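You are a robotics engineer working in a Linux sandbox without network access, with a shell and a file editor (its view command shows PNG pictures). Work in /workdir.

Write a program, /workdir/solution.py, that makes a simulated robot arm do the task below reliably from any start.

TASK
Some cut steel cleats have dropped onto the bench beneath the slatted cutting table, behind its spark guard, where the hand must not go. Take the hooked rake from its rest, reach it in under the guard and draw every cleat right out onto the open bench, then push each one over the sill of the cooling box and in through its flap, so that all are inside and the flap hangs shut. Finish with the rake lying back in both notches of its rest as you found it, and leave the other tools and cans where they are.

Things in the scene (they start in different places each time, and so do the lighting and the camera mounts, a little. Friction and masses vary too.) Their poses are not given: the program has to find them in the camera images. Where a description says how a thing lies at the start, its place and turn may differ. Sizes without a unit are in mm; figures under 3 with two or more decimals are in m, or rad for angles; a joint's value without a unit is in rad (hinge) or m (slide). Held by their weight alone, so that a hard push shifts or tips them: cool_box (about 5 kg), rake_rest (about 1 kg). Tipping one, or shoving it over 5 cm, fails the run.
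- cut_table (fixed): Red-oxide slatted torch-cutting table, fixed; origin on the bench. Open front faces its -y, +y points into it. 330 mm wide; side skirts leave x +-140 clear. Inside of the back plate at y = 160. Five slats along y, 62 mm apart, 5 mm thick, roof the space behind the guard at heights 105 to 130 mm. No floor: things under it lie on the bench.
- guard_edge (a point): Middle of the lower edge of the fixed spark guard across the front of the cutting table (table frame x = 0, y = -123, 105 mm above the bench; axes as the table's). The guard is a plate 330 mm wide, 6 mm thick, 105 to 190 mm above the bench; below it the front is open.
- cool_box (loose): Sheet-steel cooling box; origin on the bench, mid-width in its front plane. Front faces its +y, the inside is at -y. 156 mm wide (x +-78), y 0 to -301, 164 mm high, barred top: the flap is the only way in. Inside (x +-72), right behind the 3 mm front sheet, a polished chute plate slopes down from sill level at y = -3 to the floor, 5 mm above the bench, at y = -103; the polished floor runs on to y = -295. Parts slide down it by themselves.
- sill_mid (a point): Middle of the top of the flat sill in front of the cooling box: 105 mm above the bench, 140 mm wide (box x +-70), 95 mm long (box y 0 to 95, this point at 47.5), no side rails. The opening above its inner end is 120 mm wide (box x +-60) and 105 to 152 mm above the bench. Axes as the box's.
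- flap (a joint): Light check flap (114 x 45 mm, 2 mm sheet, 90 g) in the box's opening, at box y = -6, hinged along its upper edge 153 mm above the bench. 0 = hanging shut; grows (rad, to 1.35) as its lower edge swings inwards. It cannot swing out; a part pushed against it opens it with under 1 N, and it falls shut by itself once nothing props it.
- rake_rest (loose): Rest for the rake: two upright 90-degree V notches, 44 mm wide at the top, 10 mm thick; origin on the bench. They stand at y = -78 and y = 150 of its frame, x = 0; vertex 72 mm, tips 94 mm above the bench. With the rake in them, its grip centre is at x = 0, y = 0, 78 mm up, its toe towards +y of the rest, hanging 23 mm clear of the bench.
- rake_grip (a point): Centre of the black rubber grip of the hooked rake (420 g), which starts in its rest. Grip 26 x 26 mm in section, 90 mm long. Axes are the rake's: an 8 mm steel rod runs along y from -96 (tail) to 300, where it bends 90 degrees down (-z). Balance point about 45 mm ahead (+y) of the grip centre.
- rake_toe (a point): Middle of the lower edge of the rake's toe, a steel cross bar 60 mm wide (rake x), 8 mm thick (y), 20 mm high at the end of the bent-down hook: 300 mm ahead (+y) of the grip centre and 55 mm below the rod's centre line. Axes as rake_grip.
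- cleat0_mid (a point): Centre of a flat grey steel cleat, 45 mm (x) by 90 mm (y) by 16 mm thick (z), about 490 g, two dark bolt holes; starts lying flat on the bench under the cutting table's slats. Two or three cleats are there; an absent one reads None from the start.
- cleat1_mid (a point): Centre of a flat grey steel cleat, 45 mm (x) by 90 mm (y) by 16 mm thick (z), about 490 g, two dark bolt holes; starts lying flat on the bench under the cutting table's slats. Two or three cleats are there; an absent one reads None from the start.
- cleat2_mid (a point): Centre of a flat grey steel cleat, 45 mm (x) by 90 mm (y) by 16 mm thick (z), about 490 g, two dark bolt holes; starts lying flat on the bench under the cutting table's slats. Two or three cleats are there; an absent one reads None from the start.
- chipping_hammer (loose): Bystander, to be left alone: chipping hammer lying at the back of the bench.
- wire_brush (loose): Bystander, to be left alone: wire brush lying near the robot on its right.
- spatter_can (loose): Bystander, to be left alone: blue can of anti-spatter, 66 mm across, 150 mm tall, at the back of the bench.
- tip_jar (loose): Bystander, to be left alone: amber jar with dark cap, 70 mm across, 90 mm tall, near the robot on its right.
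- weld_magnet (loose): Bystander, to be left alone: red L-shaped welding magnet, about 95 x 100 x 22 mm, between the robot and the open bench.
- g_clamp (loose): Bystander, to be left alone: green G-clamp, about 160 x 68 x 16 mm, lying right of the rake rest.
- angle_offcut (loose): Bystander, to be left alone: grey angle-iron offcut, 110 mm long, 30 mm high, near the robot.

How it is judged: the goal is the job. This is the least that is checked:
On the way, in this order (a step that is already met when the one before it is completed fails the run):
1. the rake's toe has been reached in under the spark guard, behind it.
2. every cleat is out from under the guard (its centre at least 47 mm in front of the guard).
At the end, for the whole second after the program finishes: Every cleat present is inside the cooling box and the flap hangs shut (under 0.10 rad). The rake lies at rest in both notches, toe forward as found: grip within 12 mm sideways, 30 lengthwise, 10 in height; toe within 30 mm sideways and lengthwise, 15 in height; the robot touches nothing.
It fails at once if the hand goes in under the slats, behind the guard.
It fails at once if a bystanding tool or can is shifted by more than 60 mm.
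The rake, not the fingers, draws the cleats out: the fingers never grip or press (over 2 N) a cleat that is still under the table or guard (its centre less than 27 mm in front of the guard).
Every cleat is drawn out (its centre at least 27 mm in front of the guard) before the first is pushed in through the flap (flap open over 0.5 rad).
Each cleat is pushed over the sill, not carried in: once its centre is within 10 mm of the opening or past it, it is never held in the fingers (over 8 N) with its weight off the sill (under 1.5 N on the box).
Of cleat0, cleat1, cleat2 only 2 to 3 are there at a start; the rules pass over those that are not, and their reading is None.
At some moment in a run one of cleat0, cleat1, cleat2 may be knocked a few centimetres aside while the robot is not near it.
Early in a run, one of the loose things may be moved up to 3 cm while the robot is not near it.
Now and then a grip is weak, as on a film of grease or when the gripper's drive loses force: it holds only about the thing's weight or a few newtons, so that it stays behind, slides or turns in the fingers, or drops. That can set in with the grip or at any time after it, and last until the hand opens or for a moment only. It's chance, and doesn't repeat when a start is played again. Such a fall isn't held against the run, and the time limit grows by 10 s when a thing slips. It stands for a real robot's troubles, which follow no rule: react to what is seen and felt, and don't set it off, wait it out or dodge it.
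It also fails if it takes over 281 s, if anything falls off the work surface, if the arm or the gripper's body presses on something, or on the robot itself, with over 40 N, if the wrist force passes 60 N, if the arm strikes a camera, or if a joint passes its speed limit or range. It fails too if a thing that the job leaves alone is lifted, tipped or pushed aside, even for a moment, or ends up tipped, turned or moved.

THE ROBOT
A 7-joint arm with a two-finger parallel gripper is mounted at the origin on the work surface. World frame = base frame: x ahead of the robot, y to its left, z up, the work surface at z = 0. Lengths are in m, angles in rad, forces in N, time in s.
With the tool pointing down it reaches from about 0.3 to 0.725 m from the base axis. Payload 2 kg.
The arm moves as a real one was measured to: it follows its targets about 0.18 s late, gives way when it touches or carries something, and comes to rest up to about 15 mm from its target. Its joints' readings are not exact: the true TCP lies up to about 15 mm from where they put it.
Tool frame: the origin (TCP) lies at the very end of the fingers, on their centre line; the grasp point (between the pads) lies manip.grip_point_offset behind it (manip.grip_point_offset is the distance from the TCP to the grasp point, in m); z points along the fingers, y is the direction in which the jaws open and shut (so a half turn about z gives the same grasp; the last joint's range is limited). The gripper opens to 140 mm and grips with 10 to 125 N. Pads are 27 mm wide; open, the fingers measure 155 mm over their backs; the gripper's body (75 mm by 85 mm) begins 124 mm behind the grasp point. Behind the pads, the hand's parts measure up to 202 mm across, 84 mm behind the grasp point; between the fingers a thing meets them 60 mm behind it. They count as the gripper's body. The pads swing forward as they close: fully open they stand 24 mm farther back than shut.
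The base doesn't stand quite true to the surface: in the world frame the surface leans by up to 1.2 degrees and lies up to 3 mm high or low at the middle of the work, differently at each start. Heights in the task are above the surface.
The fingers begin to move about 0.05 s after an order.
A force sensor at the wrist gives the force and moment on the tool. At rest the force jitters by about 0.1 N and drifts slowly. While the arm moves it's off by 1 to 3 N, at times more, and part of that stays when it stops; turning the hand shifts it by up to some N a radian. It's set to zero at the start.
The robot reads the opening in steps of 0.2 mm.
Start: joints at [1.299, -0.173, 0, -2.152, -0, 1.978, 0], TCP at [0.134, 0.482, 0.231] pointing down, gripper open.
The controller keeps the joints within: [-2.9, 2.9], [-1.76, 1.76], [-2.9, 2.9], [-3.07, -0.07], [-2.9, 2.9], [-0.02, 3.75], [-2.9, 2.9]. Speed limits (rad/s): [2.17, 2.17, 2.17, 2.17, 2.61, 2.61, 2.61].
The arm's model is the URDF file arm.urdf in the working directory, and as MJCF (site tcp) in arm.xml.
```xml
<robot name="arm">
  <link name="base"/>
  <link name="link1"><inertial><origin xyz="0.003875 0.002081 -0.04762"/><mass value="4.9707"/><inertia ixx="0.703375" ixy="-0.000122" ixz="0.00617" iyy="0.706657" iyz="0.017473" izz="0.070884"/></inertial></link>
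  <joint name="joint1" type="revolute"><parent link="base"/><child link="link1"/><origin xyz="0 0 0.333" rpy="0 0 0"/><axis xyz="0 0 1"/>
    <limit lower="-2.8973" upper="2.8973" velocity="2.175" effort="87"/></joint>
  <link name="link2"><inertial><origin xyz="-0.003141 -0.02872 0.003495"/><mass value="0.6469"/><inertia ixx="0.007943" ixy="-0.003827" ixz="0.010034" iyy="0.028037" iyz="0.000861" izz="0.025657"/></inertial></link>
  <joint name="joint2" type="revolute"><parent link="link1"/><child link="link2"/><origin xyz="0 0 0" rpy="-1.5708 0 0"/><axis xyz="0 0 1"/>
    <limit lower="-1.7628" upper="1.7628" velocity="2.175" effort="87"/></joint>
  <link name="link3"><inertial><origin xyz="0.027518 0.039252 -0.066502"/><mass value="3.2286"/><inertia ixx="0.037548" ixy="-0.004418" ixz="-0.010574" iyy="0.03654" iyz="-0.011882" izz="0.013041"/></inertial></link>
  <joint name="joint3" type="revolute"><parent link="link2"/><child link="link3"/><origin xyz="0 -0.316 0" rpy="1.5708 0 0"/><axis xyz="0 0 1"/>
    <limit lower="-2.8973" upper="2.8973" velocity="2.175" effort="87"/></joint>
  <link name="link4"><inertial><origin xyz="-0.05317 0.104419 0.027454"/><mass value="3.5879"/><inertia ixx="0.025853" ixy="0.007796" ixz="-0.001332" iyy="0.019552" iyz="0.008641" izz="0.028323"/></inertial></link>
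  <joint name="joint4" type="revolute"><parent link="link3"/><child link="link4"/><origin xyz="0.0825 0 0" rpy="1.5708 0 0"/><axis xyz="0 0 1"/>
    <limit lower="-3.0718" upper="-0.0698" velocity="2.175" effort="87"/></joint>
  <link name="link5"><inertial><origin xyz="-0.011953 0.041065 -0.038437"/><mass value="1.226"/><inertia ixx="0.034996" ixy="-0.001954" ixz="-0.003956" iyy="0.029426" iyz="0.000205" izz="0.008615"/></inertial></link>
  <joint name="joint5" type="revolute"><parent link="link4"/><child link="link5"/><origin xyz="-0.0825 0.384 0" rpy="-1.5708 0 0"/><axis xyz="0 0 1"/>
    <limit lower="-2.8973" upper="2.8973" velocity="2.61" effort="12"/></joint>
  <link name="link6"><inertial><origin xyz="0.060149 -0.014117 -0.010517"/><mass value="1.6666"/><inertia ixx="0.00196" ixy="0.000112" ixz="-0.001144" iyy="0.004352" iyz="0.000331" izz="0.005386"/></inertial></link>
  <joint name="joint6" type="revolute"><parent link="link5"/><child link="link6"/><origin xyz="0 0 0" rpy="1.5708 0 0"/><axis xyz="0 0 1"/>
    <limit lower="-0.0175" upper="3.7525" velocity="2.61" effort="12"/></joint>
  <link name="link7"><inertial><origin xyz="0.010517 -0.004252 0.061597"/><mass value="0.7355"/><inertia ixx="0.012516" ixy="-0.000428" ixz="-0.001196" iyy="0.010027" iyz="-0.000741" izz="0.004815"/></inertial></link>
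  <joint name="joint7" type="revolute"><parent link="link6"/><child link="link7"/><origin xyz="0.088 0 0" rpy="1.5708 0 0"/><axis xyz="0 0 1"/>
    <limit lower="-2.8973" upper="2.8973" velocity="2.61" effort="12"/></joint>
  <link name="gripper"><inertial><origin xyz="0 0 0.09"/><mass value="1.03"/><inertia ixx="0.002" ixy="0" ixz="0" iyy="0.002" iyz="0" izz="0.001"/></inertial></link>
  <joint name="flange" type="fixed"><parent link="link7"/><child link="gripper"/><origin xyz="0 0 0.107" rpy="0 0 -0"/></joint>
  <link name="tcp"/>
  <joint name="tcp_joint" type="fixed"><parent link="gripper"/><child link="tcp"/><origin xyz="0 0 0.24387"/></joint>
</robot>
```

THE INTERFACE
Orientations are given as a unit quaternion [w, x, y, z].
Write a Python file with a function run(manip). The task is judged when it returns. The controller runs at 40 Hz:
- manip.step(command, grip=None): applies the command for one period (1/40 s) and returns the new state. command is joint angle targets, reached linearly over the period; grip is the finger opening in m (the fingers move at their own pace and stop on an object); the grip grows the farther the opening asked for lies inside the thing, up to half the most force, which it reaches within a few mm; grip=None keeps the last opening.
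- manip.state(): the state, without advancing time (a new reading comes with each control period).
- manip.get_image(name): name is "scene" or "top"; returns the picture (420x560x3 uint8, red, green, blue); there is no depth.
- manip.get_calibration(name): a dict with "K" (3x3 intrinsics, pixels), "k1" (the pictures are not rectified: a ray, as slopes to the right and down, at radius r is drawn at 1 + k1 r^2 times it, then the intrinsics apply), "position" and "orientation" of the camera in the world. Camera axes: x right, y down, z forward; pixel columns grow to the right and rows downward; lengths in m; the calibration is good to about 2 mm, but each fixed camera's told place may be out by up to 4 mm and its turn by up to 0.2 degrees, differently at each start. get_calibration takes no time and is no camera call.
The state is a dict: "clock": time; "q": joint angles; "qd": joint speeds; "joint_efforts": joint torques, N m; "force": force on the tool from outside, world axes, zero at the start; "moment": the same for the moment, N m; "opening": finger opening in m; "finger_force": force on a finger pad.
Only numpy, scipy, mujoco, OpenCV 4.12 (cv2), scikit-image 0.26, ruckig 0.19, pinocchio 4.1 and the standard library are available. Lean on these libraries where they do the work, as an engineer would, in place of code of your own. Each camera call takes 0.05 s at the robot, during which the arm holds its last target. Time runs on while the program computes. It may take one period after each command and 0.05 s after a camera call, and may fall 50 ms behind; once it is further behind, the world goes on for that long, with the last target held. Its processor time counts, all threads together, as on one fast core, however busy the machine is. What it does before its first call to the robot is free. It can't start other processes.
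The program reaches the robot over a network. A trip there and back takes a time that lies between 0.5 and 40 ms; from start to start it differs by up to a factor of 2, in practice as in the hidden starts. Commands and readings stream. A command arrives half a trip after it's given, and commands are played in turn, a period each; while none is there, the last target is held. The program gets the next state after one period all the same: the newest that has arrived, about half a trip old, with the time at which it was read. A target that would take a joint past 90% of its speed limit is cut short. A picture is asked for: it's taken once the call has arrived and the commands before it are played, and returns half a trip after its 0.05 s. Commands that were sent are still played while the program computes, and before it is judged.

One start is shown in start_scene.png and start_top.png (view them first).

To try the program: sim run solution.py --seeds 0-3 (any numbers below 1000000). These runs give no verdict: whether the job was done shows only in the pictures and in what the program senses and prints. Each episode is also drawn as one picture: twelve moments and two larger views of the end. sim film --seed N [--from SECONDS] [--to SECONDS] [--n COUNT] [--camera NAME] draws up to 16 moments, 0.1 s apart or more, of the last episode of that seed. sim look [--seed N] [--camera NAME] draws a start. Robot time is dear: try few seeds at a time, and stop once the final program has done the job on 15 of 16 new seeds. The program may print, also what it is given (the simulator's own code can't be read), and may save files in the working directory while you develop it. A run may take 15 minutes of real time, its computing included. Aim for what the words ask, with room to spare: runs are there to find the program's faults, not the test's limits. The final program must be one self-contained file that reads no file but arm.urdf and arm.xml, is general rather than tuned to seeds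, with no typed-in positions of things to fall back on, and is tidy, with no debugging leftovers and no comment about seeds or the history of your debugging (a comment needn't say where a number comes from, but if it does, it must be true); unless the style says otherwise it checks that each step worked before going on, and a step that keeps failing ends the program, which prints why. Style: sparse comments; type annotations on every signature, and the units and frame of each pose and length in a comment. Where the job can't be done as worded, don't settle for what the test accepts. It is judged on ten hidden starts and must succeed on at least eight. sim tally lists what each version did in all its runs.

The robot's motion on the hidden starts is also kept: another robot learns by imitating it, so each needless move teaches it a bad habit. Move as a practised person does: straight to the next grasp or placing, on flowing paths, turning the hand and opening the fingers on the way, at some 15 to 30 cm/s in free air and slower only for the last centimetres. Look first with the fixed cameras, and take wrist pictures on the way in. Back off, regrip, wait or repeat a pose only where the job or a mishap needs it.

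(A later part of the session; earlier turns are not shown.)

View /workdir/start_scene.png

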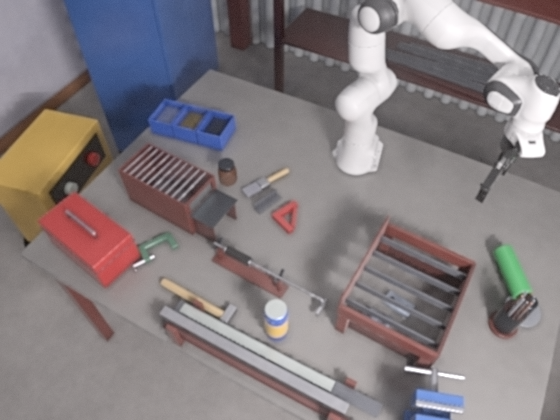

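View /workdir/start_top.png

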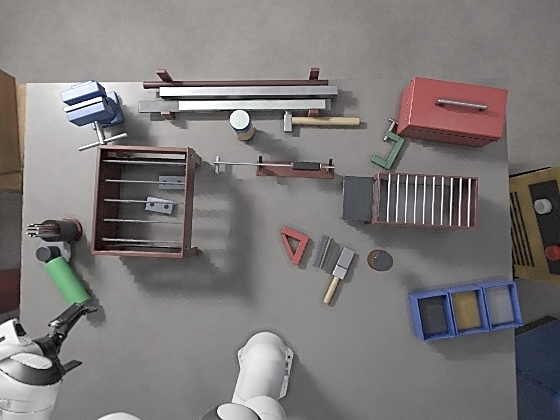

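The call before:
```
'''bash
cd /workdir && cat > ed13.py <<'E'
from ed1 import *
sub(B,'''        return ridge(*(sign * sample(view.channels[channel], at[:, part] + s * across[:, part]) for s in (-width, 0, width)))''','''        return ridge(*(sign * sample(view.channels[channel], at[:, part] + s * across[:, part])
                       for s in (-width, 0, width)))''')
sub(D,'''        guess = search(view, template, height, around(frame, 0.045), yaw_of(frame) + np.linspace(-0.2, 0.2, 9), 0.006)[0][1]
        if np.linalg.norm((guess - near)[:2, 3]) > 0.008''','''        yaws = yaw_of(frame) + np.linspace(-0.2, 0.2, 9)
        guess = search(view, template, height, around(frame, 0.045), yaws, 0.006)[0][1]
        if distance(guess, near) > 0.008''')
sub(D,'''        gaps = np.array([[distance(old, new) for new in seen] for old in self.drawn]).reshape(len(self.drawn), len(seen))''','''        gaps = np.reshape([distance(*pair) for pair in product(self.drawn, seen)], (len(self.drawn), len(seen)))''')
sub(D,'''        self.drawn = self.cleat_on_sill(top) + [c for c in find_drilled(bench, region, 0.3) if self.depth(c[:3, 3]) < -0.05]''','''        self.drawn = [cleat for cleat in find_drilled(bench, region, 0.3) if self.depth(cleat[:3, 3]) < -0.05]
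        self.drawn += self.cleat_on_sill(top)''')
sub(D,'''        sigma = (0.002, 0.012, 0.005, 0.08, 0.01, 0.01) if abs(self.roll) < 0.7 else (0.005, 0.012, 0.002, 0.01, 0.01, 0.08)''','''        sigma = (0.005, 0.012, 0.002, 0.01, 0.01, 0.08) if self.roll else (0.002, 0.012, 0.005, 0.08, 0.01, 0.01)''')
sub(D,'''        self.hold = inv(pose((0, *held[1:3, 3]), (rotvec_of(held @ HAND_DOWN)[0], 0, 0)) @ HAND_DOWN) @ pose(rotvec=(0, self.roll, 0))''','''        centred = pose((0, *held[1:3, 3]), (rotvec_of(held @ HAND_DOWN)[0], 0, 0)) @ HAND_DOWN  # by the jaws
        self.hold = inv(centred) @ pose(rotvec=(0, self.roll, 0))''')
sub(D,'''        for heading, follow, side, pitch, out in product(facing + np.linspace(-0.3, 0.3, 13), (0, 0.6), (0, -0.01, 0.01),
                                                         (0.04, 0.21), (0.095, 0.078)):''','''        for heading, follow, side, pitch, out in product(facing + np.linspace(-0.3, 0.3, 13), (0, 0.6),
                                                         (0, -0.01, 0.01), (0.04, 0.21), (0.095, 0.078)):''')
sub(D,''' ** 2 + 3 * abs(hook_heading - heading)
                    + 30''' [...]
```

```bash
cd /workdir && sed -n '/^# -* the job/,$p' solution.py | tail -c +29001
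```

```text
# ---------------------------------------------------------------- the job

FAST, CARRY, CAREFUL, CREEP = 0.28, 0.2, 0.12, 0.035  # m/s
HAND_DOWN = np.array([[0, 1, 0, 0], [1, 0, 0, 0], [0, 0, -1, 0], [0, 0, 0, 1.0]])  # tool in a thing's frame
RAKE_GRASP = pose((0, 0.028, -0.016)) @ HAND_DOWN  # tool in the rake's frame, m; near its balance point
TOE = pose((0, 0.3, -0.055))  # m, rake frame
SEATED = pose((0, 0, 0.078))  # the rake in the rest's frame, m
GUARD_Y = -0.123  # m, table frame
RAKE_WEIGHT, CLEAT_WEIGHT = 4.1, 4.8  # N
GRIP_WIDTH, CLEAT_WIDTH = 0.026, 0.045  # m
TOE_CLEAR = 0.03  # toe height that passes over the cleats with the rod still under the guard, m
CARRIED = 0.073  # toe height at which the rod passes over the rest's notches, m
ENTRY = 0.04  # how far in front of the guard the toe changes lanes, m
OUT = 0.065  # how far in front of the guard a cleat's centre must lie for the hand to take it, m
SILL = 0.105  # height, m
ON_SILL = 0.056  # y at which a cleat's centre is set down, m, box frame
# Points on the rake and on a cleat, m, each in its own frame.
RAKE_POINTS = np.vstack([np.linspace((0, -0.096, 0), (0, 0.304, 0), 41), corners(STEEL[2:])[0], corners(GRIP)[0]])
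CLEAT_POINTS = np.array(list(product(np.linspace(-0.0225, 0.0225, 3), np.linspace(-0.045, 0.045, 7), [0.008])))

Obstacle = tuple[Array, Array, float]  # pose, boxes, and the clearance wanted (m)


class Mishap(Exception):
    """A step went wrong in a way that another try may mend."""


def toe_pose(xy: Array, height: float, heading: float, pitch: float) -> Array:
    """Pose of the toe; `pitch` raises the handle."""
    return flat(xy[0], xy[1], heading, height) @ pose(rotvec=(-pitch, 0, 0))


def ahead(heading: float) -> Array:
    return np.array([-np.sin(heading), np.cos(heading)])


def raised(frame: Array, height: float) -> Array:
    return pose((0, 0, height)) @ frame


def distance(frame: Array, other: Array) -> float:
    """Seen from above."""
    return float(np.linalg.norm((frame - other)[:2, 3]))


def nearest(frame: Array, others: Iterable[Array]) -> Array:
    return min(others, key=lambda other: distance(frame, other))


def apart(frame: Array, others: Iterable[Array], gap: float) -> bool:
    return all(distance(frame, other) > gap for other in others)


def square_to(cleat: Array) -> Array:
    """The cleat's pose, turned end for end where the last joint's range needs it."""
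    return flat(*cleat[:2, 3], wrap(yaw_of(cleat) + 0.45, np.pi) - 0.45, cleat[2, 3])


def hand_points(opening: float) -> Array:
    """Points on the hand's surface, tool frame."""
    boxes = np.vstack(finger_boxes(opening))
    return np.vstack([corners(boxes), corners(boxes[:2] * [0, 0, 1, 1, 1, 1])]).reshape(-1, 3)


def sweep(frames: Sequence[Array], points: Array, steps: int = 5) -> Array:
    """The points (given in the moving frame) at several places between each frame and the next."""
    placed = np.array([apply(frame, points) for frame in frames])
    return np.linspace(placed[:-1], placed[1:], steps).reshape(-1, 3)


def risk(points: Array, obstacles: Sequence[Obstacle]) -> float:
    """Zero if the points keep every wanted clearance, and 1 for each 5 mm short, squared."""
    total = 0.0
    for frame, boxes, wanted in obstacles:
        local = apply(inv(frame), points)
        near = ((local > boxes[:, 0::2].min(0) - wanted) & (local < boxes[:, 1::2].max(0) + wanted)).all(1)
        short = 0.0
        for box in boxes if near.any() else ():
            out = np.maximum(box[0::2] - local[near], local[near] - box[1::2])
            out = out[(out < wanted).all(1)]
            gap = np.linalg.norm(np.maximum(out, 0), axis=1) + np.minimum(out.max(1), 0)
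            short = np.max(wanted - gap, initial=short)
        total += (short / 0.005) ** 2
    return total


def cheapest[T](options: Sequence[tuple[float, T]], danger: Callable[[T], float]) -> tuple[float, T]:
    """The option with the least sum of its own cost and its danger."""
    best = (np.inf, options[0][1])
    for cost, option in sorted(options, key=lambda o: o[0]):
        if cost >= 0.75 * best[0] - 0.03:
            break
        best = min(best, (cost + danger(option), option), key=lambda o: o[0])
    return best


@dataclass
class Stroke:
    """Toe poses for drawing one cleat out, and where the cleat will then lie; m, bench frame."""
    reach: list[Array]  # from the entry, over the cleat, to above the bench behind it
    draw: list[Array]  # from the bench behind the cleat to the open bench
    leave: Array
    result: Array


class Job:
    """The steps of the job, and what is known of the scene; poses in m, bench frame."""

    def __init__(self, manip: Any) -> None:
        self.manip = manip
        self.arm = Arm(manip)
        top, scene = (View(Camera.told(manip.get_calibration(name)), manip.get_image(name))
                      for name in ("top", "scene"))
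        self.arm.base, (self.table, self.box, self.rest) = survey(top, scene)
        self.cameras = {"top": top.camera, "scene": scene.camera}
        for view in (top, scene):
            self.sight_fingers(view, 9)
        self.magnet: list[Obstacle] = []
        self.sight_magnet(top)
        self.drawn: list[Array] = []  # cleats out in the open
        self.cleats = self.cleats_by_table(top)  # cleats still to be drawn
        self.count = len(self.cleats)
        if not 2 <= self.count <= 3:
            raise Failure(f"{self.count} cleats seen under the table")
        self.start_view = top
        self.hold: Array | None = None  # pose of the rake, m, tool frame
        self.hold_known = False  # True once it has been seen, or if the rake came from its notches
        self.roll = 0.0  # of the rake about its rod, from upright, rad
        self.bench_felt = False  # True once a touch has settled the fingers' height
        self.unloaded = np.zeros(6)  # wrist reading with an empty hand, N and N m, world axes

    # ------------------------------------------------------------ looking

    def look(self, name: str) -> View:
        view = View(self.cameras[name], self.manip.get_image(name))
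        self.arm.state = self.manip.state()
        return view.without(self.arm.hulls())

    def open_bench(self, view: View) -> View:
        return view.without([apply(self.table, corners(TABLE)).reshape(-1, 3), *apply(self.box, corners(BOX))])

    def between(self, radius: float) -> tuple[float, float, float, float]:
        """The region midway between the guard and the sill."""
        return around((self.table @ pose((0, GUARD_Y, 0)) + self.box @ pose((0, 0.095, 0))) / 2, radius)

    def depth(self, point: Array) -> float:
        """How far behind the guard a point lies."""
        return float(apply(inv(self.table), [point[0], point[1], 0])[1] - GUARD_Y)

    def sight_fingers(self, view: View, reach: float) -> None:
        pixel = find_fingers(view, self.arm.tool(), self.arm.state["opening"], reach)
        if pixel is not None:
            self.arm.learn(lambda tool: view.camera.project(tool[:3, 3]), pixel, 0.4)

    def sight_magnet(self, view: View) -> None:
        view = self.open_bench(view).without(apply(self.rest, corners(REST * [1.3, 1.3, 1.1, 1.1, 1, 1])))
        found = find_magnet(view, self.between(0.26))
        if found is None:
            return
        margin = corners(found + [-0.01, 0.01, -0.01, 0.01, 0.02, 0]).reshape(-1, 3)
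        if not self.magnet or unhidden(view, margin) > 0.99:
            self.magnet = [(np.eye(4), found, 0.015)]

    def relocate(self, view: View, frame: Array, template: Sequence[Patch], height: float,
                 shape: Array, others: Array | None, fine: tuple[str, int]) -> Array:
        """Pose of a loose fixture that may have been shifted; unchanged unless it is clearly elsewhere."""

        def refine(start: Array) -> tuple[float, Array]:
            target = Target(view, Outline.of(shape, start, view.camera, others=others),
                            lambda x: (start @ flat(*x), view.camera), ("rust", -1), fine)
            x, support = fit([target], np.array([0.004, 0.004, 0.03]), (3, 2.5, 1.25))
            return float(support[0]), start @ flat(*x)
        support, near = refine(frame)
        yaws = yaw_of(frame) + np.linspace(-0.2, 0.2, 9)
        guess = search(view, template, height, around(frame, 0.045), yaws, 0.006)[0][1]
        if distance(guess, near) > 0.008 or support < 0.5:
            other_support, other = refine(guess)
            if other_support > support:
                support, near = other_support, other
        moved = np.abs(apply(near, corners(shape)) - apply(frame, corners(shape))).max()
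        return near if support > 0.4 and moved > 0.004 else frame

    def sight_rest(self, scene: View) -> None:
        self.rest = self.relocate(scene, self.rest, REST_LOOK, 0.008, REST, REST_ABOVE, ("rust", -1))

    def sight_box(self, scene: View) -> None:
        self.box = self.relocate(scene, self.box, BOX_LOOK, 0.164, BOX, None, ("light", 0))

    def cleats_by_table(self, top: View) -> list[Array]:
        """Cleats under the table or only just out from it."""
        top = top.without(apply(self.table, corners(np.vstack([TABLE, SLATS]))))
        found = find_cleats(top, CLEAT_LOOK, around(self.table @ pose((0, -0.07, 0)), 0.2), 5, 0.45)
        return [cleat for cleat in found if self.depth(cleat[:3, 3]) > -OUT and apart(cleat, self.drawn, 0.045)
                and abs(apply(inv(self.table), cleat[:3, 3])[0]) < 0.13]

    def sight_drawn(self, scene: View, least: float = 0.045) -> None:
        """Updates the cleats `least` or more in front of the guard; one not seen is taken to lie where it did."""
        scene = self.open_bench(scene)
        seen = [cleat for cleat in find_drilled(scene, around(self.table @ pose((0, GUARD_Y - 0.08, 0)), 0.17), 0.15)
                if unhidden(scene, apply(cleat, CLEAT_POINTS)) > 0.85 or apart(cleat, self.drawn, 0.06)]
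        gaps = np.reshape([distance(*pair) for pair in product(self.drawn, seen)], (len(self.drawn), len(seen)))
        matched = [i for i, j in zip(*linear_sum_assignment(np.minimum(gaps, 0.075))) if gaps[i, j] < 0.075]
        unseen = [old for i, old in enumerate(self.drawn) if i not in matched]
        self.drawn = [cleat for cleat in unseen + seen if self.depth(cleat[:3, 3]) < -least]

    def cleat_on_sill(self, view: View) -> list[Array]:
        sill = apply(self.box, corners(np.array([[-0.064, 0.064, 0.002, 0.09, SILL, SILL]])))
        only_sill = copy(view)
        only_sill.clear = view.clear - view.without(sill).clear
        found = find_cleats(only_sill, SILL_LOOK, around(self.box @ pose((0, 0.045, 0)), 0.055), 1, 0.36, SILL)
        return found

    def search_everywhere(self) -> None:
        """Stands aside and looks for cleats on the sill, on the whole bench and under the table."""
        self.step_aside()
        top = self.look("top")
        self.sight_box(self.look("scene"))
        region = self.between(0.3)
        bench = self.open_bench(top)
        self.drawn = [cleat for cleat in find_drilled(bench, region, 0.3) if self.depth(cleat[:3, 3]) < -0.05]
        self.drawn += self.cleat_on_sill(top)
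        self.cleats = self.cleats_by_table(top)
        if not self.drawn and not self.cleats:  # one may have landed with its holes hidden
            lookalikes = find_cleats(self.open_bench(self.start_view), CLEAT_LOOK, region, 6, 0.3)
            self.drawn = [c for c in find_cleats(bench, CLEAT_LOOK, region, 6, 0.5) if apart(c, lookalikes, 0.06)]

    def obstacles(self) -> list[Obstacle]:
        return [(self.table, TABLE, 0.012), (self.rest, np.vstack([REST, NOTCHES]), 0.02),
                (self.box, SOLID_BOX, 0.022), *self.magnet]

    def ground(self, points: Array) -> float:
        """Height of what lies below the points: the magnet, or the bench."""
        over = risk(points * [1, 1, 0] + [0, 0, 0.01], [(frame, boxes, 0.002) for frame, boxes, _ in self.magnet])
        return MAGNET_HEIGHT if over else 0.0

    # ------------------------------------------------------------ the hand

    def bumped(self) -> bool:
        return bool(np.linalg.norm(self.arm.felt()[:3] - self.unloaded[:3]) > 14)

    def travel(self, legs: Sequence[Leg]) -> None:
        """Moves the empty hand and stops."""
        if self.arm.move(legs, until=self.bumped) or self.arm.settle(self.bumped):
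            self.arm.move([(raised(self.arm.goal(), 0.04), CAREFUL)])
            raise Mishap("the hand ran into something")

    def set_fingers(self, opening: float, seconds: float) -> None:
        for self.arm.grip in np.linspace(self.arm.state["opening"], opening, round(seconds / PERIOD) + 1)[1:]:
            self.arm.wait(PERIOD)

    def grasp(self, width: float) -> bool:
        """Closes on something `width` across; False, with the fingers open again, if no firm grip is had."""
        arm = self.arm
        opening = arm.grip
        for _ in range(2):
            arm.pressing = True
            self.set_fingers(width - 0.015, 0.35)
            firm = arm.wait(0.5, lambda: arm.state["finger_force"] > 25)
            arm.wait(0.075)
            arm.pressing = False
            found = self.gripping(width)
            if firm and found:
                return True
            self.release(opening)
            if not found:
                break
        return False

    def gripping(self, width: float) -> bool:
        return bool(-0.009 < self.arm.state["opening"] - width < 0.008)

    def weak(self) -> bool:
        return bool(self.arm.state["finger_force"] < 14)

    def release(self, opening: float) -> None:
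        self.arm.load = np.zeros(4)
        self.hold = None
        self.set_fingers(opening, 0.2)
        self.arm.wait(0.5, lambda: self.arm.state["opening"] > opening - 0.004)

    def lower(self, frame: Array, carried: Array, touched: Callable[[], bool], beyond: float = 0.015) -> bool:
        """Lowers `carried` to `frame`, or a little beyond, until it touches; slow only at the end."""
        arm = self.arm
        near = raised(frame, 0.012)
        felt = (arm.goal() @ carried)[2, 3] > near[2, 3] and arm.move([(near, CAREFUL)], carried, touched)
        felt = felt or arm.move([(raised(frame, -beyond), CREEP)], carried, touched) or arm.settle(touched)
        return felt

    def pushed_up(self) -> bool:
        return bool(self.arm.rise()[2] > 3)

    # ------------------------------------------------------------ the rake

    def toe_offset(self) -> Array:
        """Pose in the tool frame that the toe has, or would have if the rake were upright."""
        return self.hold @ pose(rotvec=(0, -self.roll, 0)) @ TOE

    def toe(self) -> Array:
        return self.arm.tool() @ self.toe_offset()

    def rake_danger(self, toes: Sequence[Array], obstacles: Sequence[Obstacle]) -> float:
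        hand = hand_points(GRIP_WIDTH)
        hold = inv(RAKE_GRASP) if self.hold is None else self.hold
        offset = hold @ pose(rotvec=(0, -self.roll, 0)) @ TOE
        points = apply(inv(offset), np.vstack([apply(hold, RAKE_POINTS), hand]))
        cramped = max(cramp(pose(-0.01 * unit(toe[:3, 3])) @ toe @ inv(offset)) for toe in toes)
        return risk(sweep(toes, points), obstacles) + (cramped / 0.005) ** 2

    def rake_lost(self) -> bool:
        return not self.gripping(GRIP_WIDTH)

    def carry_rake(self, legs: Sequence[Leg], stop: bool = True, snagged: Callable[[], bool] | None = None) -> None:
        def slipping() -> bool:
            return self.rake_lost() or self.weak()

        def trouble() -> bool:
            return slipping() or self.bumped() or bool(snagged and snagged())
        if self.arm.move(legs, self.toe_offset(), trouble) or (stop and self.arm.settle(trouble)):
            raise Mishap("the rake slipped" if slipping() else "the rake caught on something")

    def check_hold(self, top: View, scene: View) -> None:
        """Compares the rake in the pictures with where the hand should have it."""
        tool = self.arm.tool()
        expected = tool @ self.hold
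        sigma = (0.005, 0.012, 0.002, 0.01, 0.01, 0.08) if self.roll else (0.002, 0.012, 0.005, 0.08, 0.01, 0.01)

        def shift(frame: Array) -> float:
            return float(np.linalg.norm((frame @ TOE - expected @ TOE)[:3, 3]))
        score, seen = track_rake((top, scene), expected, sigma, 0.028)
        if shift(seen) > 0.013 or score < 0.25:
            in_place, near = track_rake((top, scene), expected, (0.002, 0.003, 0.002, 0.01, 0.01, 0.01), 0.028)
            if in_place < max(score - 0.025, 0.25) or shift(near) > 0.013:
                self.hold = inv(tool) @ seen
                if self.hold_known or score < 0.25 or shift(seen) > 0.03 or (seen @ TOE)[2, 3] < 0.01:
                    raise Mishap("the rake shifted in the fingers")
        elif abs(slide := (inv(expected) @ seen)[1, 3]) > 0.006:
            self.hold = self.hold @ pose((0, 0.7 * slide, 0))
        self.hold_known = True

    def plan_regrasp(self, rake: Array) -> tuple[Array, float]:
        """Tool pose in the rake's frame, and opening, that keep the fingers off what the rake lies among."""
        options = [(30 * (0.028 - along) + 20 * (0.065 - opening), (pose((0, along, -0.011)) @ HAND_DOWN, opening))
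                   for along, opening in product((0.028, 0.0, -0.025), (0.065, 0.045))]
        obstacles = [(f, b, 0.006) for f, b, _ in self.obstacles()] + [(cleat, CLEAT, 0.006) for cleat in self.drawn]
        return cheapest(options, lambda option: risk(apply(rake @ option[0], hand_points(option[1])), obstacles))[1]

    def take_rake(self, rake: Array, seated: bool) -> None:
        """Grasps the rake lying at `rake` and lifts it clear."""
        arm = self.arm

        def upright(frame: Array) -> Array:
            return flat(*frame[:2, 3], yaw_of(frame), frame[2, 3]) @ pose(rotvec=(np.arcsin(frame[2, 1]), 0, 0))

        grasp, arm.grip = (RAKE_GRASP, 0.07) if seated else self.plan_regrasp(upright(rake))
        hover = upright(rake) @ pose((-0.035, 0.05, 0.08)) @ RAKE_GRASP  # the fingers show against the bench here
        self.travel(self.flight(hover))
        scene = self.look("scene")
        self.sight_fingers(scene, 3.5)
        if seated:
            self.sight_magnet(scene)
            before = self.rest
            self.sight_rest(scene)
            rake = track_rake([scene], self.rest @ inv(before) @ rake, (0.002, 0.005, 0.0003, 0.001, 0.001, 0.004))[1]
        tool = upright(rake) @ grasp
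        jaws = list(product((-0.0135, 0.0135), np.linspace(-1, 1, 9) * (arm.grip / 2 + 0.008), [0]))
        tool[2, 3] = max(tool[2, 3], self.ground(apply(tool, jaws)) + 0.004)
        self.travel([(raised(tool, 0.055), CARRY), (tool, CAREFUL)])
        self.unloaded = arm.felt()
        if not self.grasp(GRIP_WIDTH):
            raise Mishap("no firm grip on the rake")
        arm.learn(lambda frame: apply(inv(upright(rake)), frame[:3, 3])[:1], np.zeros(1), 0.0012)
        self.roll = np.round(rotvec_of(inv(upright(rake)) @ rake)[1] / (np.pi / 2)) * np.pi / 2
        held = inv(upright(rake)) @ arm.tool()
        centred = pose((0, *held[1:3, 3]), (rotvec_of(held @ HAND_DOWN)[0], 0, 0)) @ HAND_DOWN  # by the jaws
        self.hold = inv(centred) @ pose(rotvec=(0, self.roll, 0))
        arm.load = np.r_[RAKE_WEIGHT, apply(self.hold, (0, 0.045, -0.009))]
        self.hold_known = seated
        toe = self.toe()
        if abs(apply(inv(self.table), toe[:3, 3])[0]) < 0.16 and self.depth(toe[:3, 3]) > -0.025:
            self.withdraw()
            return
        self.carry_rake([(toe_pose(toe[:2, 3], CARRIED, yaw_of(toe), 0), CAREFUL)], stop=False)
        if arm.felt(5)[2] - self.unloaded[2] > -0.5 * RAKE_WEIGHT:
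            arm.halt()
            raise Mishap("the rake stayed behind")

    def flight(self, hover: Array) -> list[Leg]:
        """Legs that take the empty hand to `hover`, rising only as far as what lies between needs."""
        start = self.arm.goal()
        hand = hand_points(max(self.arm.grip, self.arm.state["opening"]))
        solids = [(self.table, SOLID_TABLE, 0.03), (self.box, SOLID_BOX, 0.02), (self.rest, SOLID_REST, 0.02),
                  (np.eye(4), np.array([[-1, 1, -1, 1, -1, 0.03]]), 0.0)]
        options = [(0.0, [hover])]
        for height, first, second in product((0.08, 0.14, 0.19, 0.24, 0.27), (0, 0.3), (0.7, 1)):
            vias = []
            for share in (first, second):
                via = pose(rotvec=share * rotvec_of(hover @ inv(start))) @ start
                via[:3, 3] = start[:3, 3] + share * (hover - start)[:3, 3]
                via[2, 3] = max(via[2, 3], height)
                vias.append(via)
            length = np.linalg.norm(np.diff([f[:3, 3] for f in (start, *vias, hover)], axis=0), axis=1).sum()
            options.append((0.01 + 20 * (length - np.linalg.norm((hover - start)[:3, 3])), [*vias, hover]))

        def danger(frames: list[Array]) -> float:
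            return risk(sweep([start, *frames], hand, 10)[2 * len(hand):], solids)
        return [(frame, FAST) for frame in cheapest(options, danger)[1]]

    def entry_at(self, xy: Array, heading: float, pitch: float, height: float = TOE_CLEAR) -> Array:
        """Toe pose in front of the guard, on the line through `xy` with this heading."""
        back = (self.depth(xy) + ENTRY) / np.cos(heading - yaw_of(self.table))
        return toe_pose(xy - back * ahead(heading), height, heading, pitch)

    def withdraw(self) -> None:
        """Lifts the toe over the cleats and brings it out in front of the guard."""
        toe = self.toe()
        xy, heading = toe[:2, 3], yaw_of(toe)
        height = TOE_CLEAR if self.roll == 0 else 0.008
        lifted = toe_pose(xy, height, heading, 0.02)
        options = [(abs(turn) * 5 + pitch, [lifted, self.entry_at(xy, heading + turn, pitch, height)])
                   for turn in np.linspace(-0.3, 0.3, 7) for pitch in (0.02, 0.13, 0.2)]
        path = cheapest(options, lambda toes: self.rake_danger(toes, self.obstacles()))[1]
        self.carry_rake([(toe, CAREFUL) for toe in path], stop=False)

    def crossing(self, over_rest: Array, low: Array) -> list[Array]:
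        """Toe poses between one above the rest and one low by the guard, both left out."""
        options = []
        for back, share, lift in product((0, 0.025, 0.05, 0.075, -0.03), (None, 0.5, 1), (0, 0.04)):
            vias = [raised(over_rest @ pose((-0.3 * abs(back), -back, 0)), lift)] if back or lift else []
            if share:
                high = toe_pose(low[:2, 3], over_rest[2, 3] + lift, yaw_of(low), 0.02)
                first = vias[0] if vias else over_rest
                via = pose(rotvec=share * rotvec_of(high @ inv(first))) @ first
                via[:3, 3] = first[:3, 3] + share * (high - first)[:3, 3]
                vias.append(via)
            options.append((10 * abs(back) + 20 * lift + 0.3 * (share or 0), vias))
        obstacles = [(frame, boxes, max(wanted, 0.018)) for frame, boxes, wanted in self.obstacles()]
        return cheapest(options, lambda vias: self.rake_danger([over_rest, *vias, low], obstacles))[1]

    def plan_stroke(self, cleat: Array, others: Sequence[Array]) -> tuple[float, Stroke]:
        """The straightest stroke that keeps the rake and the cleat clear of everything else."""
        facing = yaw_of(self.table)
        lie = facing + wrap(yaw_of(cleat) - facing, np.pi / 2)
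        lengthwise = abs(wrap(lie - yaw_of(cleat), np.pi)) < 0.8
        half = 0.045 if lengthwise else 0.0225
        outline = apply(cleat, CLEAT_POINTS)[:, :2]
        face = cleat[:2, 3] + half * ahead(lie)
        options = []
        for heading, follow, side, pitch, out in product(facing + np.linspace(-0.3, 0.3, 13), (0, 0.6),
                                                         (0, -0.01, 0.01), (0.04, 0.21), (0.095, 0.078)):
            hook_heading = heading + np.clip(follow * (lie - heading), -0.25, 0.25)
            line = ahead(hook_heading)
            hook = face + side * ahead(hook_heading - np.pi / 2)
            hook = hook + (((outline - hook) @ line).max() + 0.016) * line
            cost = (8 * (heading - facing) ** 2 + 60 * max(0, abs(lie - hook_heading) - 0.2) ** 2
                    + 3 * abs(hook_heading - heading) + 30 * abs(side) + 0.3 * pitch + 40 * (0.095 - out))
            options.append((cost, (hook, hook_heading, heading, side, pitch, out)))

        def build(hook: Array, hook_heading: float, heading: float, side: float, pitch: float, out: float) -> Stroke:
            def at(depth: float) -> Array:
                return hook - (self.depth(hook) - depth) / np.cos(heading - facing) * ahead(heading)
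            inside, end = min(0.06, self.depth(hook) - 0.01), half + 0.004 - out
            level = 0.02 if self.depth(hook) > 0.06 else 0.6 * pitch
            result = at(-out) - side * ahead(heading - np.pi / 2)
            return Stroke([toe_pose(at(min(-ENTRY, inside)), TOE_CLEAR, heading, 0.6 * pitch),
                           toe_pose(at(inside), TOE_CLEAR, (heading + hook_heading) / 2, level),
                           toe_pose(hook, TOE_CLEAR, hook_heading, level)],
                          [toe_pose(hook, 0, hook_heading, level),
                           toe_pose(at(inside), 0, (heading + hook_heading) / 2, max(level, 0.4 * pitch)),
                           toe_pose(at(end), 0, heading, pitch)],
                          toe_pose(at(end + 0.005), TOE_CLEAR, heading, 0.6 * pitch),
                          flat(*result, heading + (0 if lengthwise else np.pi / 2)))

        obstacles = self.obstacles()
        bar = np.linspace((-0.03, 0, 0.008), (0.03, 0, 0.008), 5)

        def neighbours(clearance: float) -> list[Obstacle]:
            return [(other, CLEAT, clearance) for other in others]

        def danger(option: tuple[Array, float, float, float, float, float]) -> float:
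            stroke = build(*option)
            dragged = sweep([cleat, stroke.result], CLEAT_POINTS * [0.9, 0.9, 1], 8)
            lying = apply(stroke.result, CLEAT_POINTS)
            return (self.rake_danger(stroke.reach + stroke.draw, obstacles)
                    + risk(sweep(stroke.draw, bar, 8), neighbours(0.008)) + 0.5 * risk(dragged, neighbours(0.006))
                    + 0.1 * risk(lying, neighbours(0.045)) + risk(lying, [(f, b, 0.03) for f, b, _ in obstacles[1:]]))
        cost, option = cheapest(options, danger)
        return cost, build(*option)

    def next_stroke(self) -> Stroke:
        """A stroke for the nearest cleat, or for another if that one is hemmed in."""
        here = self.arm.goal() @ self.toe_offset()
        facing = yaw_of(self.table)
        plans = []
        for cleat in sorted(self.cleats, key=lambda c: distance(self.entry_at(c[:2, 3], facing, 0), here)):
            plans.append(self.plan_stroke(cleat, [other for other in self.cleats + self.drawn if other is not cleat]))
            if plans[-1][0] < 4:
                break
        cost, stroke = min(plans, key=lambda plan: plan[0])
        return stroke

    def draw(self, stroke: Stroke) -> None:
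        arm = self.arm
        sideways = stroke.draw[0][:3, 0]
        hanging = arm.felt()[3:] @ sideways

        def snagged() -> bool:
            moments = np.array(arm.wrenches)[-13:, 3:] @ sideways - hanging
            return bool(moments.max() < -0.2 or moments[-2:].mean() < -0.8)

        def grounded() -> bool:
            return bool(arm.rise()[3:] @ sideways > 0.35 or arm.felt()[3:] @ sideways - hanging > 0.8)
        self.carry_rake([(stroke.reach[0], CARRY)] + [(toe, 0.8 * CARRY) for toe in stroke.reach[1:]], False, snagged)
        arm.wait(0.15)
        for further in (0.0, 0.012):
            hook = stroke.draw[0] @ pose((0, further, 0))
            if further:
                self.carry_rake([(raised(stroke.draw[0], 0.026), CAREFUL), (raised(hook, 0.026), CAREFUL)])
            if not self.lower(hook, self.toe_offset(), grounded):
                raise Mishap("the rake gave way in the fingers")
            floor = self.toe()[2, 3]
            if floor < 0.011:
                self.carry_rake([(raised(toe, floor + 0.002), CAREFUL) for toe in stroke.draw], stop=False)
                arm.wait(0.3)
                self.carry_rake([(raised(stroke.leave, floor), CAREFUL)])
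                return
        self.withdraw()
        arm.settle()

    def rake_out(self) -> None:
        """With the rake in hand, draws out every cleat that the hand cannot take where it lies."""
        if self.cleats:
            entry = self.next_stroke().reach[0]
            here = self.arm.goal() @ self.toe_offset()
            vias = self.crossing(here, entry) if here[2, 3] > 0.06 else []
            self.carry_rake([(toe, CARRY) for toe in (*vias, entry)])
        else:
            self.arm.settle()
        for strokes in range(2 * self.count + 2):
            top, scene = self.look("top"), self.look("scene")
            self.check_hold(top, scene)
```

```text

            self.sight_drawn(scene, OUT)
            self.sight_magnet(scene)
            self.cleats = self.cleats_by_table(top)
            if strokes == 0 or not self.cleats:
                self.sight_rest(scene)
                self.sight_box(scene)
            if not self.cleats:
                return
            self.draw(self.next_stroke())
        raise Failure("a cleat will not come out from under the guard")

    def stow_rake(self) -> Array:
        """Lays the rake in its notches and lets go; returns where it is then seen."""
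        seat = self.rest @ SEATED @ TOE
        over = raised(seat, CARRIED - seat[2, 3])
        vias = self.crossing(over, self.arm.goal() @ self.toe_offset())[::-1]
        self.carry_rake([(toe, CARRY) for toe in (*vias, over)], stop=False)
        self.lower(seat, self.toe_offset(), self.pushed_up, 0.012)
        if apart(self.toe(), [seat], 0.015):
            raise Mishap("the rake did not get to its rest")
        self.release(0.07)
        self.travel([(raised(self.arm.goal(), 0.065), CARRY)])
        top, scene = self.look("top"), self.look("scene")
        self.sight_drawn(scene)
        rake = self.seated_rake(top, scene)
        if rake is None:
            raise Mishap("the rake is not in its notches")
        return rake

    def seated_rake(self, top: View, scene: View) -> Array | None:
        """The rake's pose if both cameras show it lying in the notches."""
        self.sight_rest(scene)
        top = top.without(apply(self.rest, corners(REST + [0, 0, 0, 0, 0, 0.09])))  # its edges look like a rod
        rake = track_rake((top, scene), self.rest @ SEATED, (0.002, 0.012, 0.001, 0.005, 0.01, 0.005))[1]
        matches = [rake_scores(view, rake[None])[0] / max(0.2, unhidden(view, apply(rake, RAKE_LINES[0])))
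                   for view in (top, scene)]
        return rake if matches[0] > 0.48 and matches[1] > 0.35 else None

    def put_rake_down(self) -> None:
        """Lays a rake that is still between the fingers on what is below it, and opens them."""
        arm = self.arm
        if self.hold is not None and not self.rake_lost():
            toe = self.toe()
            place = self.rest @ SEATED @ TOE
            if not apart(toe @ inv(TOE), [self.rest], 0.02):
                self.lower(place, self.toe_offset(), self.pushed_up, 0.0)
            else:
                xy, heading = toe[:2, 3], yaw_of(toe)
                lying = [(3 * abs(turn) + 10 * on, toe_pose(xy + on * ahead(heading), 0, heading + turn, -0.12))
                         for turn in np.linspace(-0.4, 0.4, 9) for on in (0, 0.03, 0.06)]
                table, *rest = self.obstacles()
                obstacles = [table] + [(frame, boxes, 0.035) for frame, boxes, _ in rest]
                place = cheapest(lying, lambda low: self.rake_danger([raised(low, 0.03), low], obstacles))[1]
                tool = place @ inv(self.toe_offset())
                tool[2, 3] = max(tool[2, 3], 0.006)
                arm.move([(raised(tool, np.clip(arm.goal()[2, 3] - tool[2, 3], 0, 0.04)), CAREFUL)], until=self.bumped)
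                self.lower(tool, NO_OFFSET, self.pushed_up, 0.0)
        self.release(0.06)

    def find_fallen_rake(self) -> tuple[Array, bool]:
        """Pose of the rake, and whether it lies in its notches."""
        near = self.arm.goal() @ inv(RAKE_GRASP)
        if not apart(near, [self.rest], 0.04):
            self.travel([(raised(self.arm.goal(), max(0.0, 0.13 - self.arm.goal()[2, 3])), CARRY)])
            if (rake := self.seated_rake(self.look("top"), self.look("scene"))) is not None:
                return rake, True
        self.step_aside()
        top, scene = self.look("top"), self.look("scene")
        if (rake := self.seated_rake(top, scene)) is not None:
            return rake, True
        fixtures = [*apply(self.table, corners(np.vstack([TABLE, SLATS]))), *apply(self.box, corners(BOX))]
        rake = find_rake(top.without(fixtures), scene.without(fixtures), near,
                         lambda frame: self.ground(apply(frame, GRIP_LINE)))
        if rake is None:
            raise Failure("cannot find the rake")
        return rake, False

    def step_aside(self) -> None:
        """Takes the hand over the box, where it hides nothing on the open bench."""
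        self.arm.move([(raised(self.arm.goal(), 0.04), CARRY)])
        aside = self.box @ pose((0, -0.1, 0.21)) @ HAND_DOWN
        aside[:2, 3] *= min(1.0, 0.65 / np.linalg.norm(aside[:2, 3]))
        self.travel(self.flight(aside))

    def use_rake(self) -> None:
        rake, seated, lost = self.rest @ SEATED, True, False
        for _ in range(8):
            try:
                if lost:
                    self.put_rake_down()
                    rake, seated = self.find_fallen_rake()
                lost = False
                self.take_rake(rake, seated)
                upright = self.roll == 0
                if upright:
                    self.rake_out()
                else:
                    self.arm.settle()
                    self.check_hold(self.look("top"), self.look("scene"))
                rake, seated, self.roll = self.stow_rake(), True, 0.0  # in the notches it swings toe down
                if upright and abs(apply(inv(self.rest), rake[:3, 3])[1]) < 0.016:
                    return
            except Mishap as mishap:
                print(f"{mishap}; taking it up again")
                lost = True
        raise Failure("the rake cannot be kept in hand")

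    # ------------------------------------------------------------ the cleats

    def plan_grasp(self, cleat: Array) -> tuple[float, tuple[Array, float]]:
        """Cost, tool pose and finger opening for taking a cleat across its width."""
        centre = square_to(cleat)
        options = []
        for opening, along, side, lean in product((0.07, 0.058), (0, -0.014, 0.014, -0.028, 0.028), (0, -1, 1),
                                                  (0, 0.2, -0.2)):
            tool = centre @ pose((0.47 * side * (opening - 0.053), along, 0.003), (lean, 0, 0)) @ HAND_DOWN
            options.append((60 * (0.07 - opening) + 40 * abs(along) + 0.8 * abs(side) + 4 * abs(lean), (tool, opening)))
        obstacles = [(other, CLEAT, 0.007) for other in self.drawn if other is not cleat]
        obstacles += [(f, b, 0.012) for f, b, _ in self.obstacles()]
        return cheapest(options, lambda option: risk(apply(option[0], hand_points(option[1])), obstacles))

    def cleat_lost(self) -> bool:
        return not self.gripping(CLEAT_WIDTH)

    def choose_cleat(self) -> Array:
        """One on the sill, else the easiest to grasp; of equally easy ones, the farthest from the scene camera."""
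        camera = self.cameras["scene"].frame
        return min(self.drawn, key=lambda c: self.plan_grasp(c)[0] - 0.4 * distance(c, camera) - 100 * c[2, 3])

    def touch_down(self, tool: Array, floor: float) -> float:
        """Lowers the open hand until the fingers' ends touch; returns how far above `floor` they did."""
        arm = self.arm
        target = tool.copy()
        target[2, 3] = floor - pad_setback(arm.grip)
        if not self.lower(target, NO_OFFSET, self.pushed_up):
            return -np.inf
        return float(arm.tool()[2, 3] + pad_setback(arm.state["opening"]) - 0.0135 * abs(tool[2, 0]) - floor)

    def part_cleats(self, cleat: Array, neighbour: Array) -> None:
        """Drags a cleat away from its neighbour with the fingers' ends on its top."""
        arm = self.arm
        away = -np.sign(apply(inv(cleat), neighbour[:3, 3])[0]) * cleat[:3, 0]
        tool = square_to(cleat) @ HAND_DOWN
        arm.grip = 0.012
        self.travel(self.flight(raised(tool, 0.05)))
        self.touch_down(tool, 0.016)
        arm.pressing = True
        pressed = raised(arm.goal(), -0.012)
        arm.move([(pressed, 0.06), (pose(0.04 * away) @ pressed, 0.06)])
        arm.wait(0.3)
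        arm.move([(raised(arm.goal(), 0.065), CARRY)])
        arm.pressing = False
        self.travel([(pose(-0.06 * self.table[:3, 1]) @ arm.goal(), CARRY)])

    def pick_cleat(self) -> Array | None:
        """Grasps one of the drawn cleats; returns its pose in the tool frame, or None if it had to be freed first."""
        arm = self.arm
        cleat = self.choose_cleat()
        cost, (tool, arm.grip) = self.plan_grasp(cleat)
        hover = raised(tool, 0.05)
        if cleat[2, 3] == 0 and apply(inv(self.box), cleat[:3, 3])[1] > 0.25:
            hover = pose(-0.06 * self.table[:3, 1]) @ hover  # short of the cleat, so as not to hide it
        self.travel(self.flight(hover))
        scene = self.look("scene")
        self.sight_fingers(scene, 2.5)
        if cleat[2, 3] == 0:
            self.sight_drawn(scene)
            if apart(cleat, self.drawn, 0.075):
                raise Mishap("the cleat is no longer where the hand can take it")
            cleat = nearest(cleat, self.drawn)
            cost, (tool, arm.grip) = self.plan_grasp(cleat)
        others = [other for other in self.drawn if other is not cleat]
        if cost > 4 and not apart(cleat, others, 0.062):
            self.part_cleats(cleat, nearest(cleat, others))
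            self.sight_drawn(self.look("scene"))
            return None
        self.sight_box(scene)
        self.unloaded = arm.felt()
        arm.move([(raised(tool, 0.04), CARRY)])
        offset = 0.0
        if not self.bench_felt or self.lower(tool, NO_OFFSET, self.pushed_up, 0.0):
            gap = self.touch_down(tool, cleat[2, 3])
            if abs(gap) > 0.011:
                raise Mishap("the fingers did not reach down beside the cleat")
            level = arm.tool()[2, 3] - gap  # true height of the TCP
            self.bench_felt = arm.learn(lambda frame: frame[2:3, 3], np.array([level]), 0.001)
            offset = arm.tool()[2, 3] - level
            arm.move([(raised(tool, offset), CAREFUL)])
            arm.wait(0.075)
        if not self.grasp(CLEAT_WIDTH):
            raise Mishap("no firm grip on the cleat")
        self.drawn = others
        held = inv(arm.tool()) @ flat(*cleat[:2, 3], yaw_of(tool @ HAND_DOWN), cleat[2, 3] + offset)
        held[1, 3] = 0
        arm.load = np.r_[CLEAT_WEIGHT, held[:3, 3]]
        return held

    def set_on_sill(self, held: Array) -> None:
        """Carries the cleat, whose pose in the tool frame is `held`, to the sill and lets go."""
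        arm = self.arm
        start = arm.goal() @ held
        x, y, z = apply(inv(self.box), start[:3, 3])
        place = self.box @ pose((0, ON_SILL, SILL))
        before = self.box @ pose((0, 0.17, SILL + 0.035))
        if z > SILL / 2:
            path = [pose(self.box[:3, 1] * max(0.0, ON_SILL - y)) @ raised(start, 0.015)]
        elif y > 0.3:
            path = [raised(start, 0.04), before]
        else:
            clear = pose(self.box[:3, 1] * max(0.0, 0.17 - y) * (abs(x) < 0.13)) @ raised(start, 0.01)
            path = [clear, raised(clear, SILL + 0.025)]

        def put_back() -> bool:
            return self.weak() and arm.tool()[2, 3] < 0.06

        def slipping() -> bool:
            return self.cleat_lost() or put_back()

        def down() -> bool:
            return self.cleat_lost() or self.pushed_up()
        legs = [(frame, FAST if frame is before else CARRY) for frame in (*path, raised(place, 0.028))]
        stopped = arm.move(legs[:1], held, slipping) or arm.move(legs[1:], held, lambda: slipping() or self.bumped())
        if stopped and put_back() and not self.cleat_lost():
            self.lower(start, held, down, 0.0)
        landed = not stopped and self.lower(place, held, down) and not self.cleat_lost()
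        miss = (inv(place) @ arm.tool() @ held)[:3, 3]
        self.release(0.06)
        if not landed or np.linalg.norm(miss) > 0.012:
            raise Mishap("the cleat slipped")

    def push_in(self, x: float, y: float, height: float) -> None:
        """Pushes the cleat centred at (x, y) of the box frame through the flap, the fingers' ends at `height`."""
        arm = self.arm

        def at(along: float, lift: float = 0.0) -> Array:
            return self.box @ pose((x, along, height + lift)) @ HAND_DOWN
        for behind in (y + 0.07, y + 0.095):
            arm.move([(at(behind), CAREFUL)])
            arm.wait(0.3)
            arm.grip = 0.022
            if arm.wait(0.4, lambda: arm.state["opening"] < 0.036):
                break
            self.release(0.06)
        idle, dragging = arm.felt(), []

        def resisted() -> bool:
            return bool((arm.felt()[3:] - idle[3:]) @ self.box[:3, 0] > 0.12)

        def jammed() -> bool:
            dragging.append(resisted())
            return bool(np.linalg.norm(arm.felt()[:3] - self.unloaded[:3]) > 10)
        stuck = arm.move([(at(0.026), 0.1)], until=jammed) or arm.wait(0.35, jammed)
        slid_away = not stuck and arm.wait(0.6, lambda: not resisted())
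        arm.move([(at(0.11, 0.035), CARRY)])
        if not slid_away:
            raise Mishap("the cleat jammed in the opening")
        if sum(dragging) < 10:
            raise Mishap("no cleat was felt on the sill")

    def box_one(self) -> bool:
        """One try at getting a cleat into the box; False if a cleat only had to be freed."""
        for cleat in self.drawn:
            x, y, z = (inv(self.box) @ cleat)[:3, 3]
            turn = wrap(yaw_of(cleat) - yaw_of(self.box), np.pi)
            if z > SILL / 2 and (y < 0.02 or abs(x) + 0.08 * abs(turn) < 0.022):
                self.drawn = [other for other in self.drawn if other is not cleat]
                self.arm.grip = 0.022
                self.arm.move(self.flight(self.box @ pose((x, y + 0.08, SILL + 0.045)) @ HAND_DOWN))
                self.push_in(x - 0.045 * np.sin(turn), y + 0.005, SILL + 0.005)
                return True
        held = self.pick_cleat()
        if held is None:
            return False
        self.set_on_sill(held)
        self.push_in(0.0, ON_SILL, float(np.clip(self.arm.tool()[2, 3], SILL - 0.002, SILL + 0.007)) + 0.002)
        return True

    def box_cleats(self) -> None:
        inside, unsure = 0, False
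        for _ in range(self.count + 6):
            try:
                if inside >= self.count and not unsure:
                    self.arm.settle()
                    scene = self.look("scene")
                    self.sight_drawn(scene)
                    if not self.drawn and not self.cleat_on_sill(scene):
                        return
                    unsure = True
                if unsure or not self.drawn:
                    self.search_everywhere()
                    unsure = False
                    if self.cleats and len(self.drawn) < self.count - inside:
                        self.use_rake()
                    if not self.drawn:
                        if inside < self.count:
                            print(f"only {inside} of {self.count} cleats were felt to go in, but none is seen outside")
                        return
                inside += self.box_one()
            except Mishap as mishap:
                print(f"{mishap}; looking again")
                unsure = True
        raise Failure("the cleats cannot be got into the box")


def run(manip: Any) -> None:
    try:
        job = Job(manip)
        job.use_rake()
        job.box_cleats()
        print("finished")
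    except Failure as failure:
        print(f"stopped: {failure}")
```

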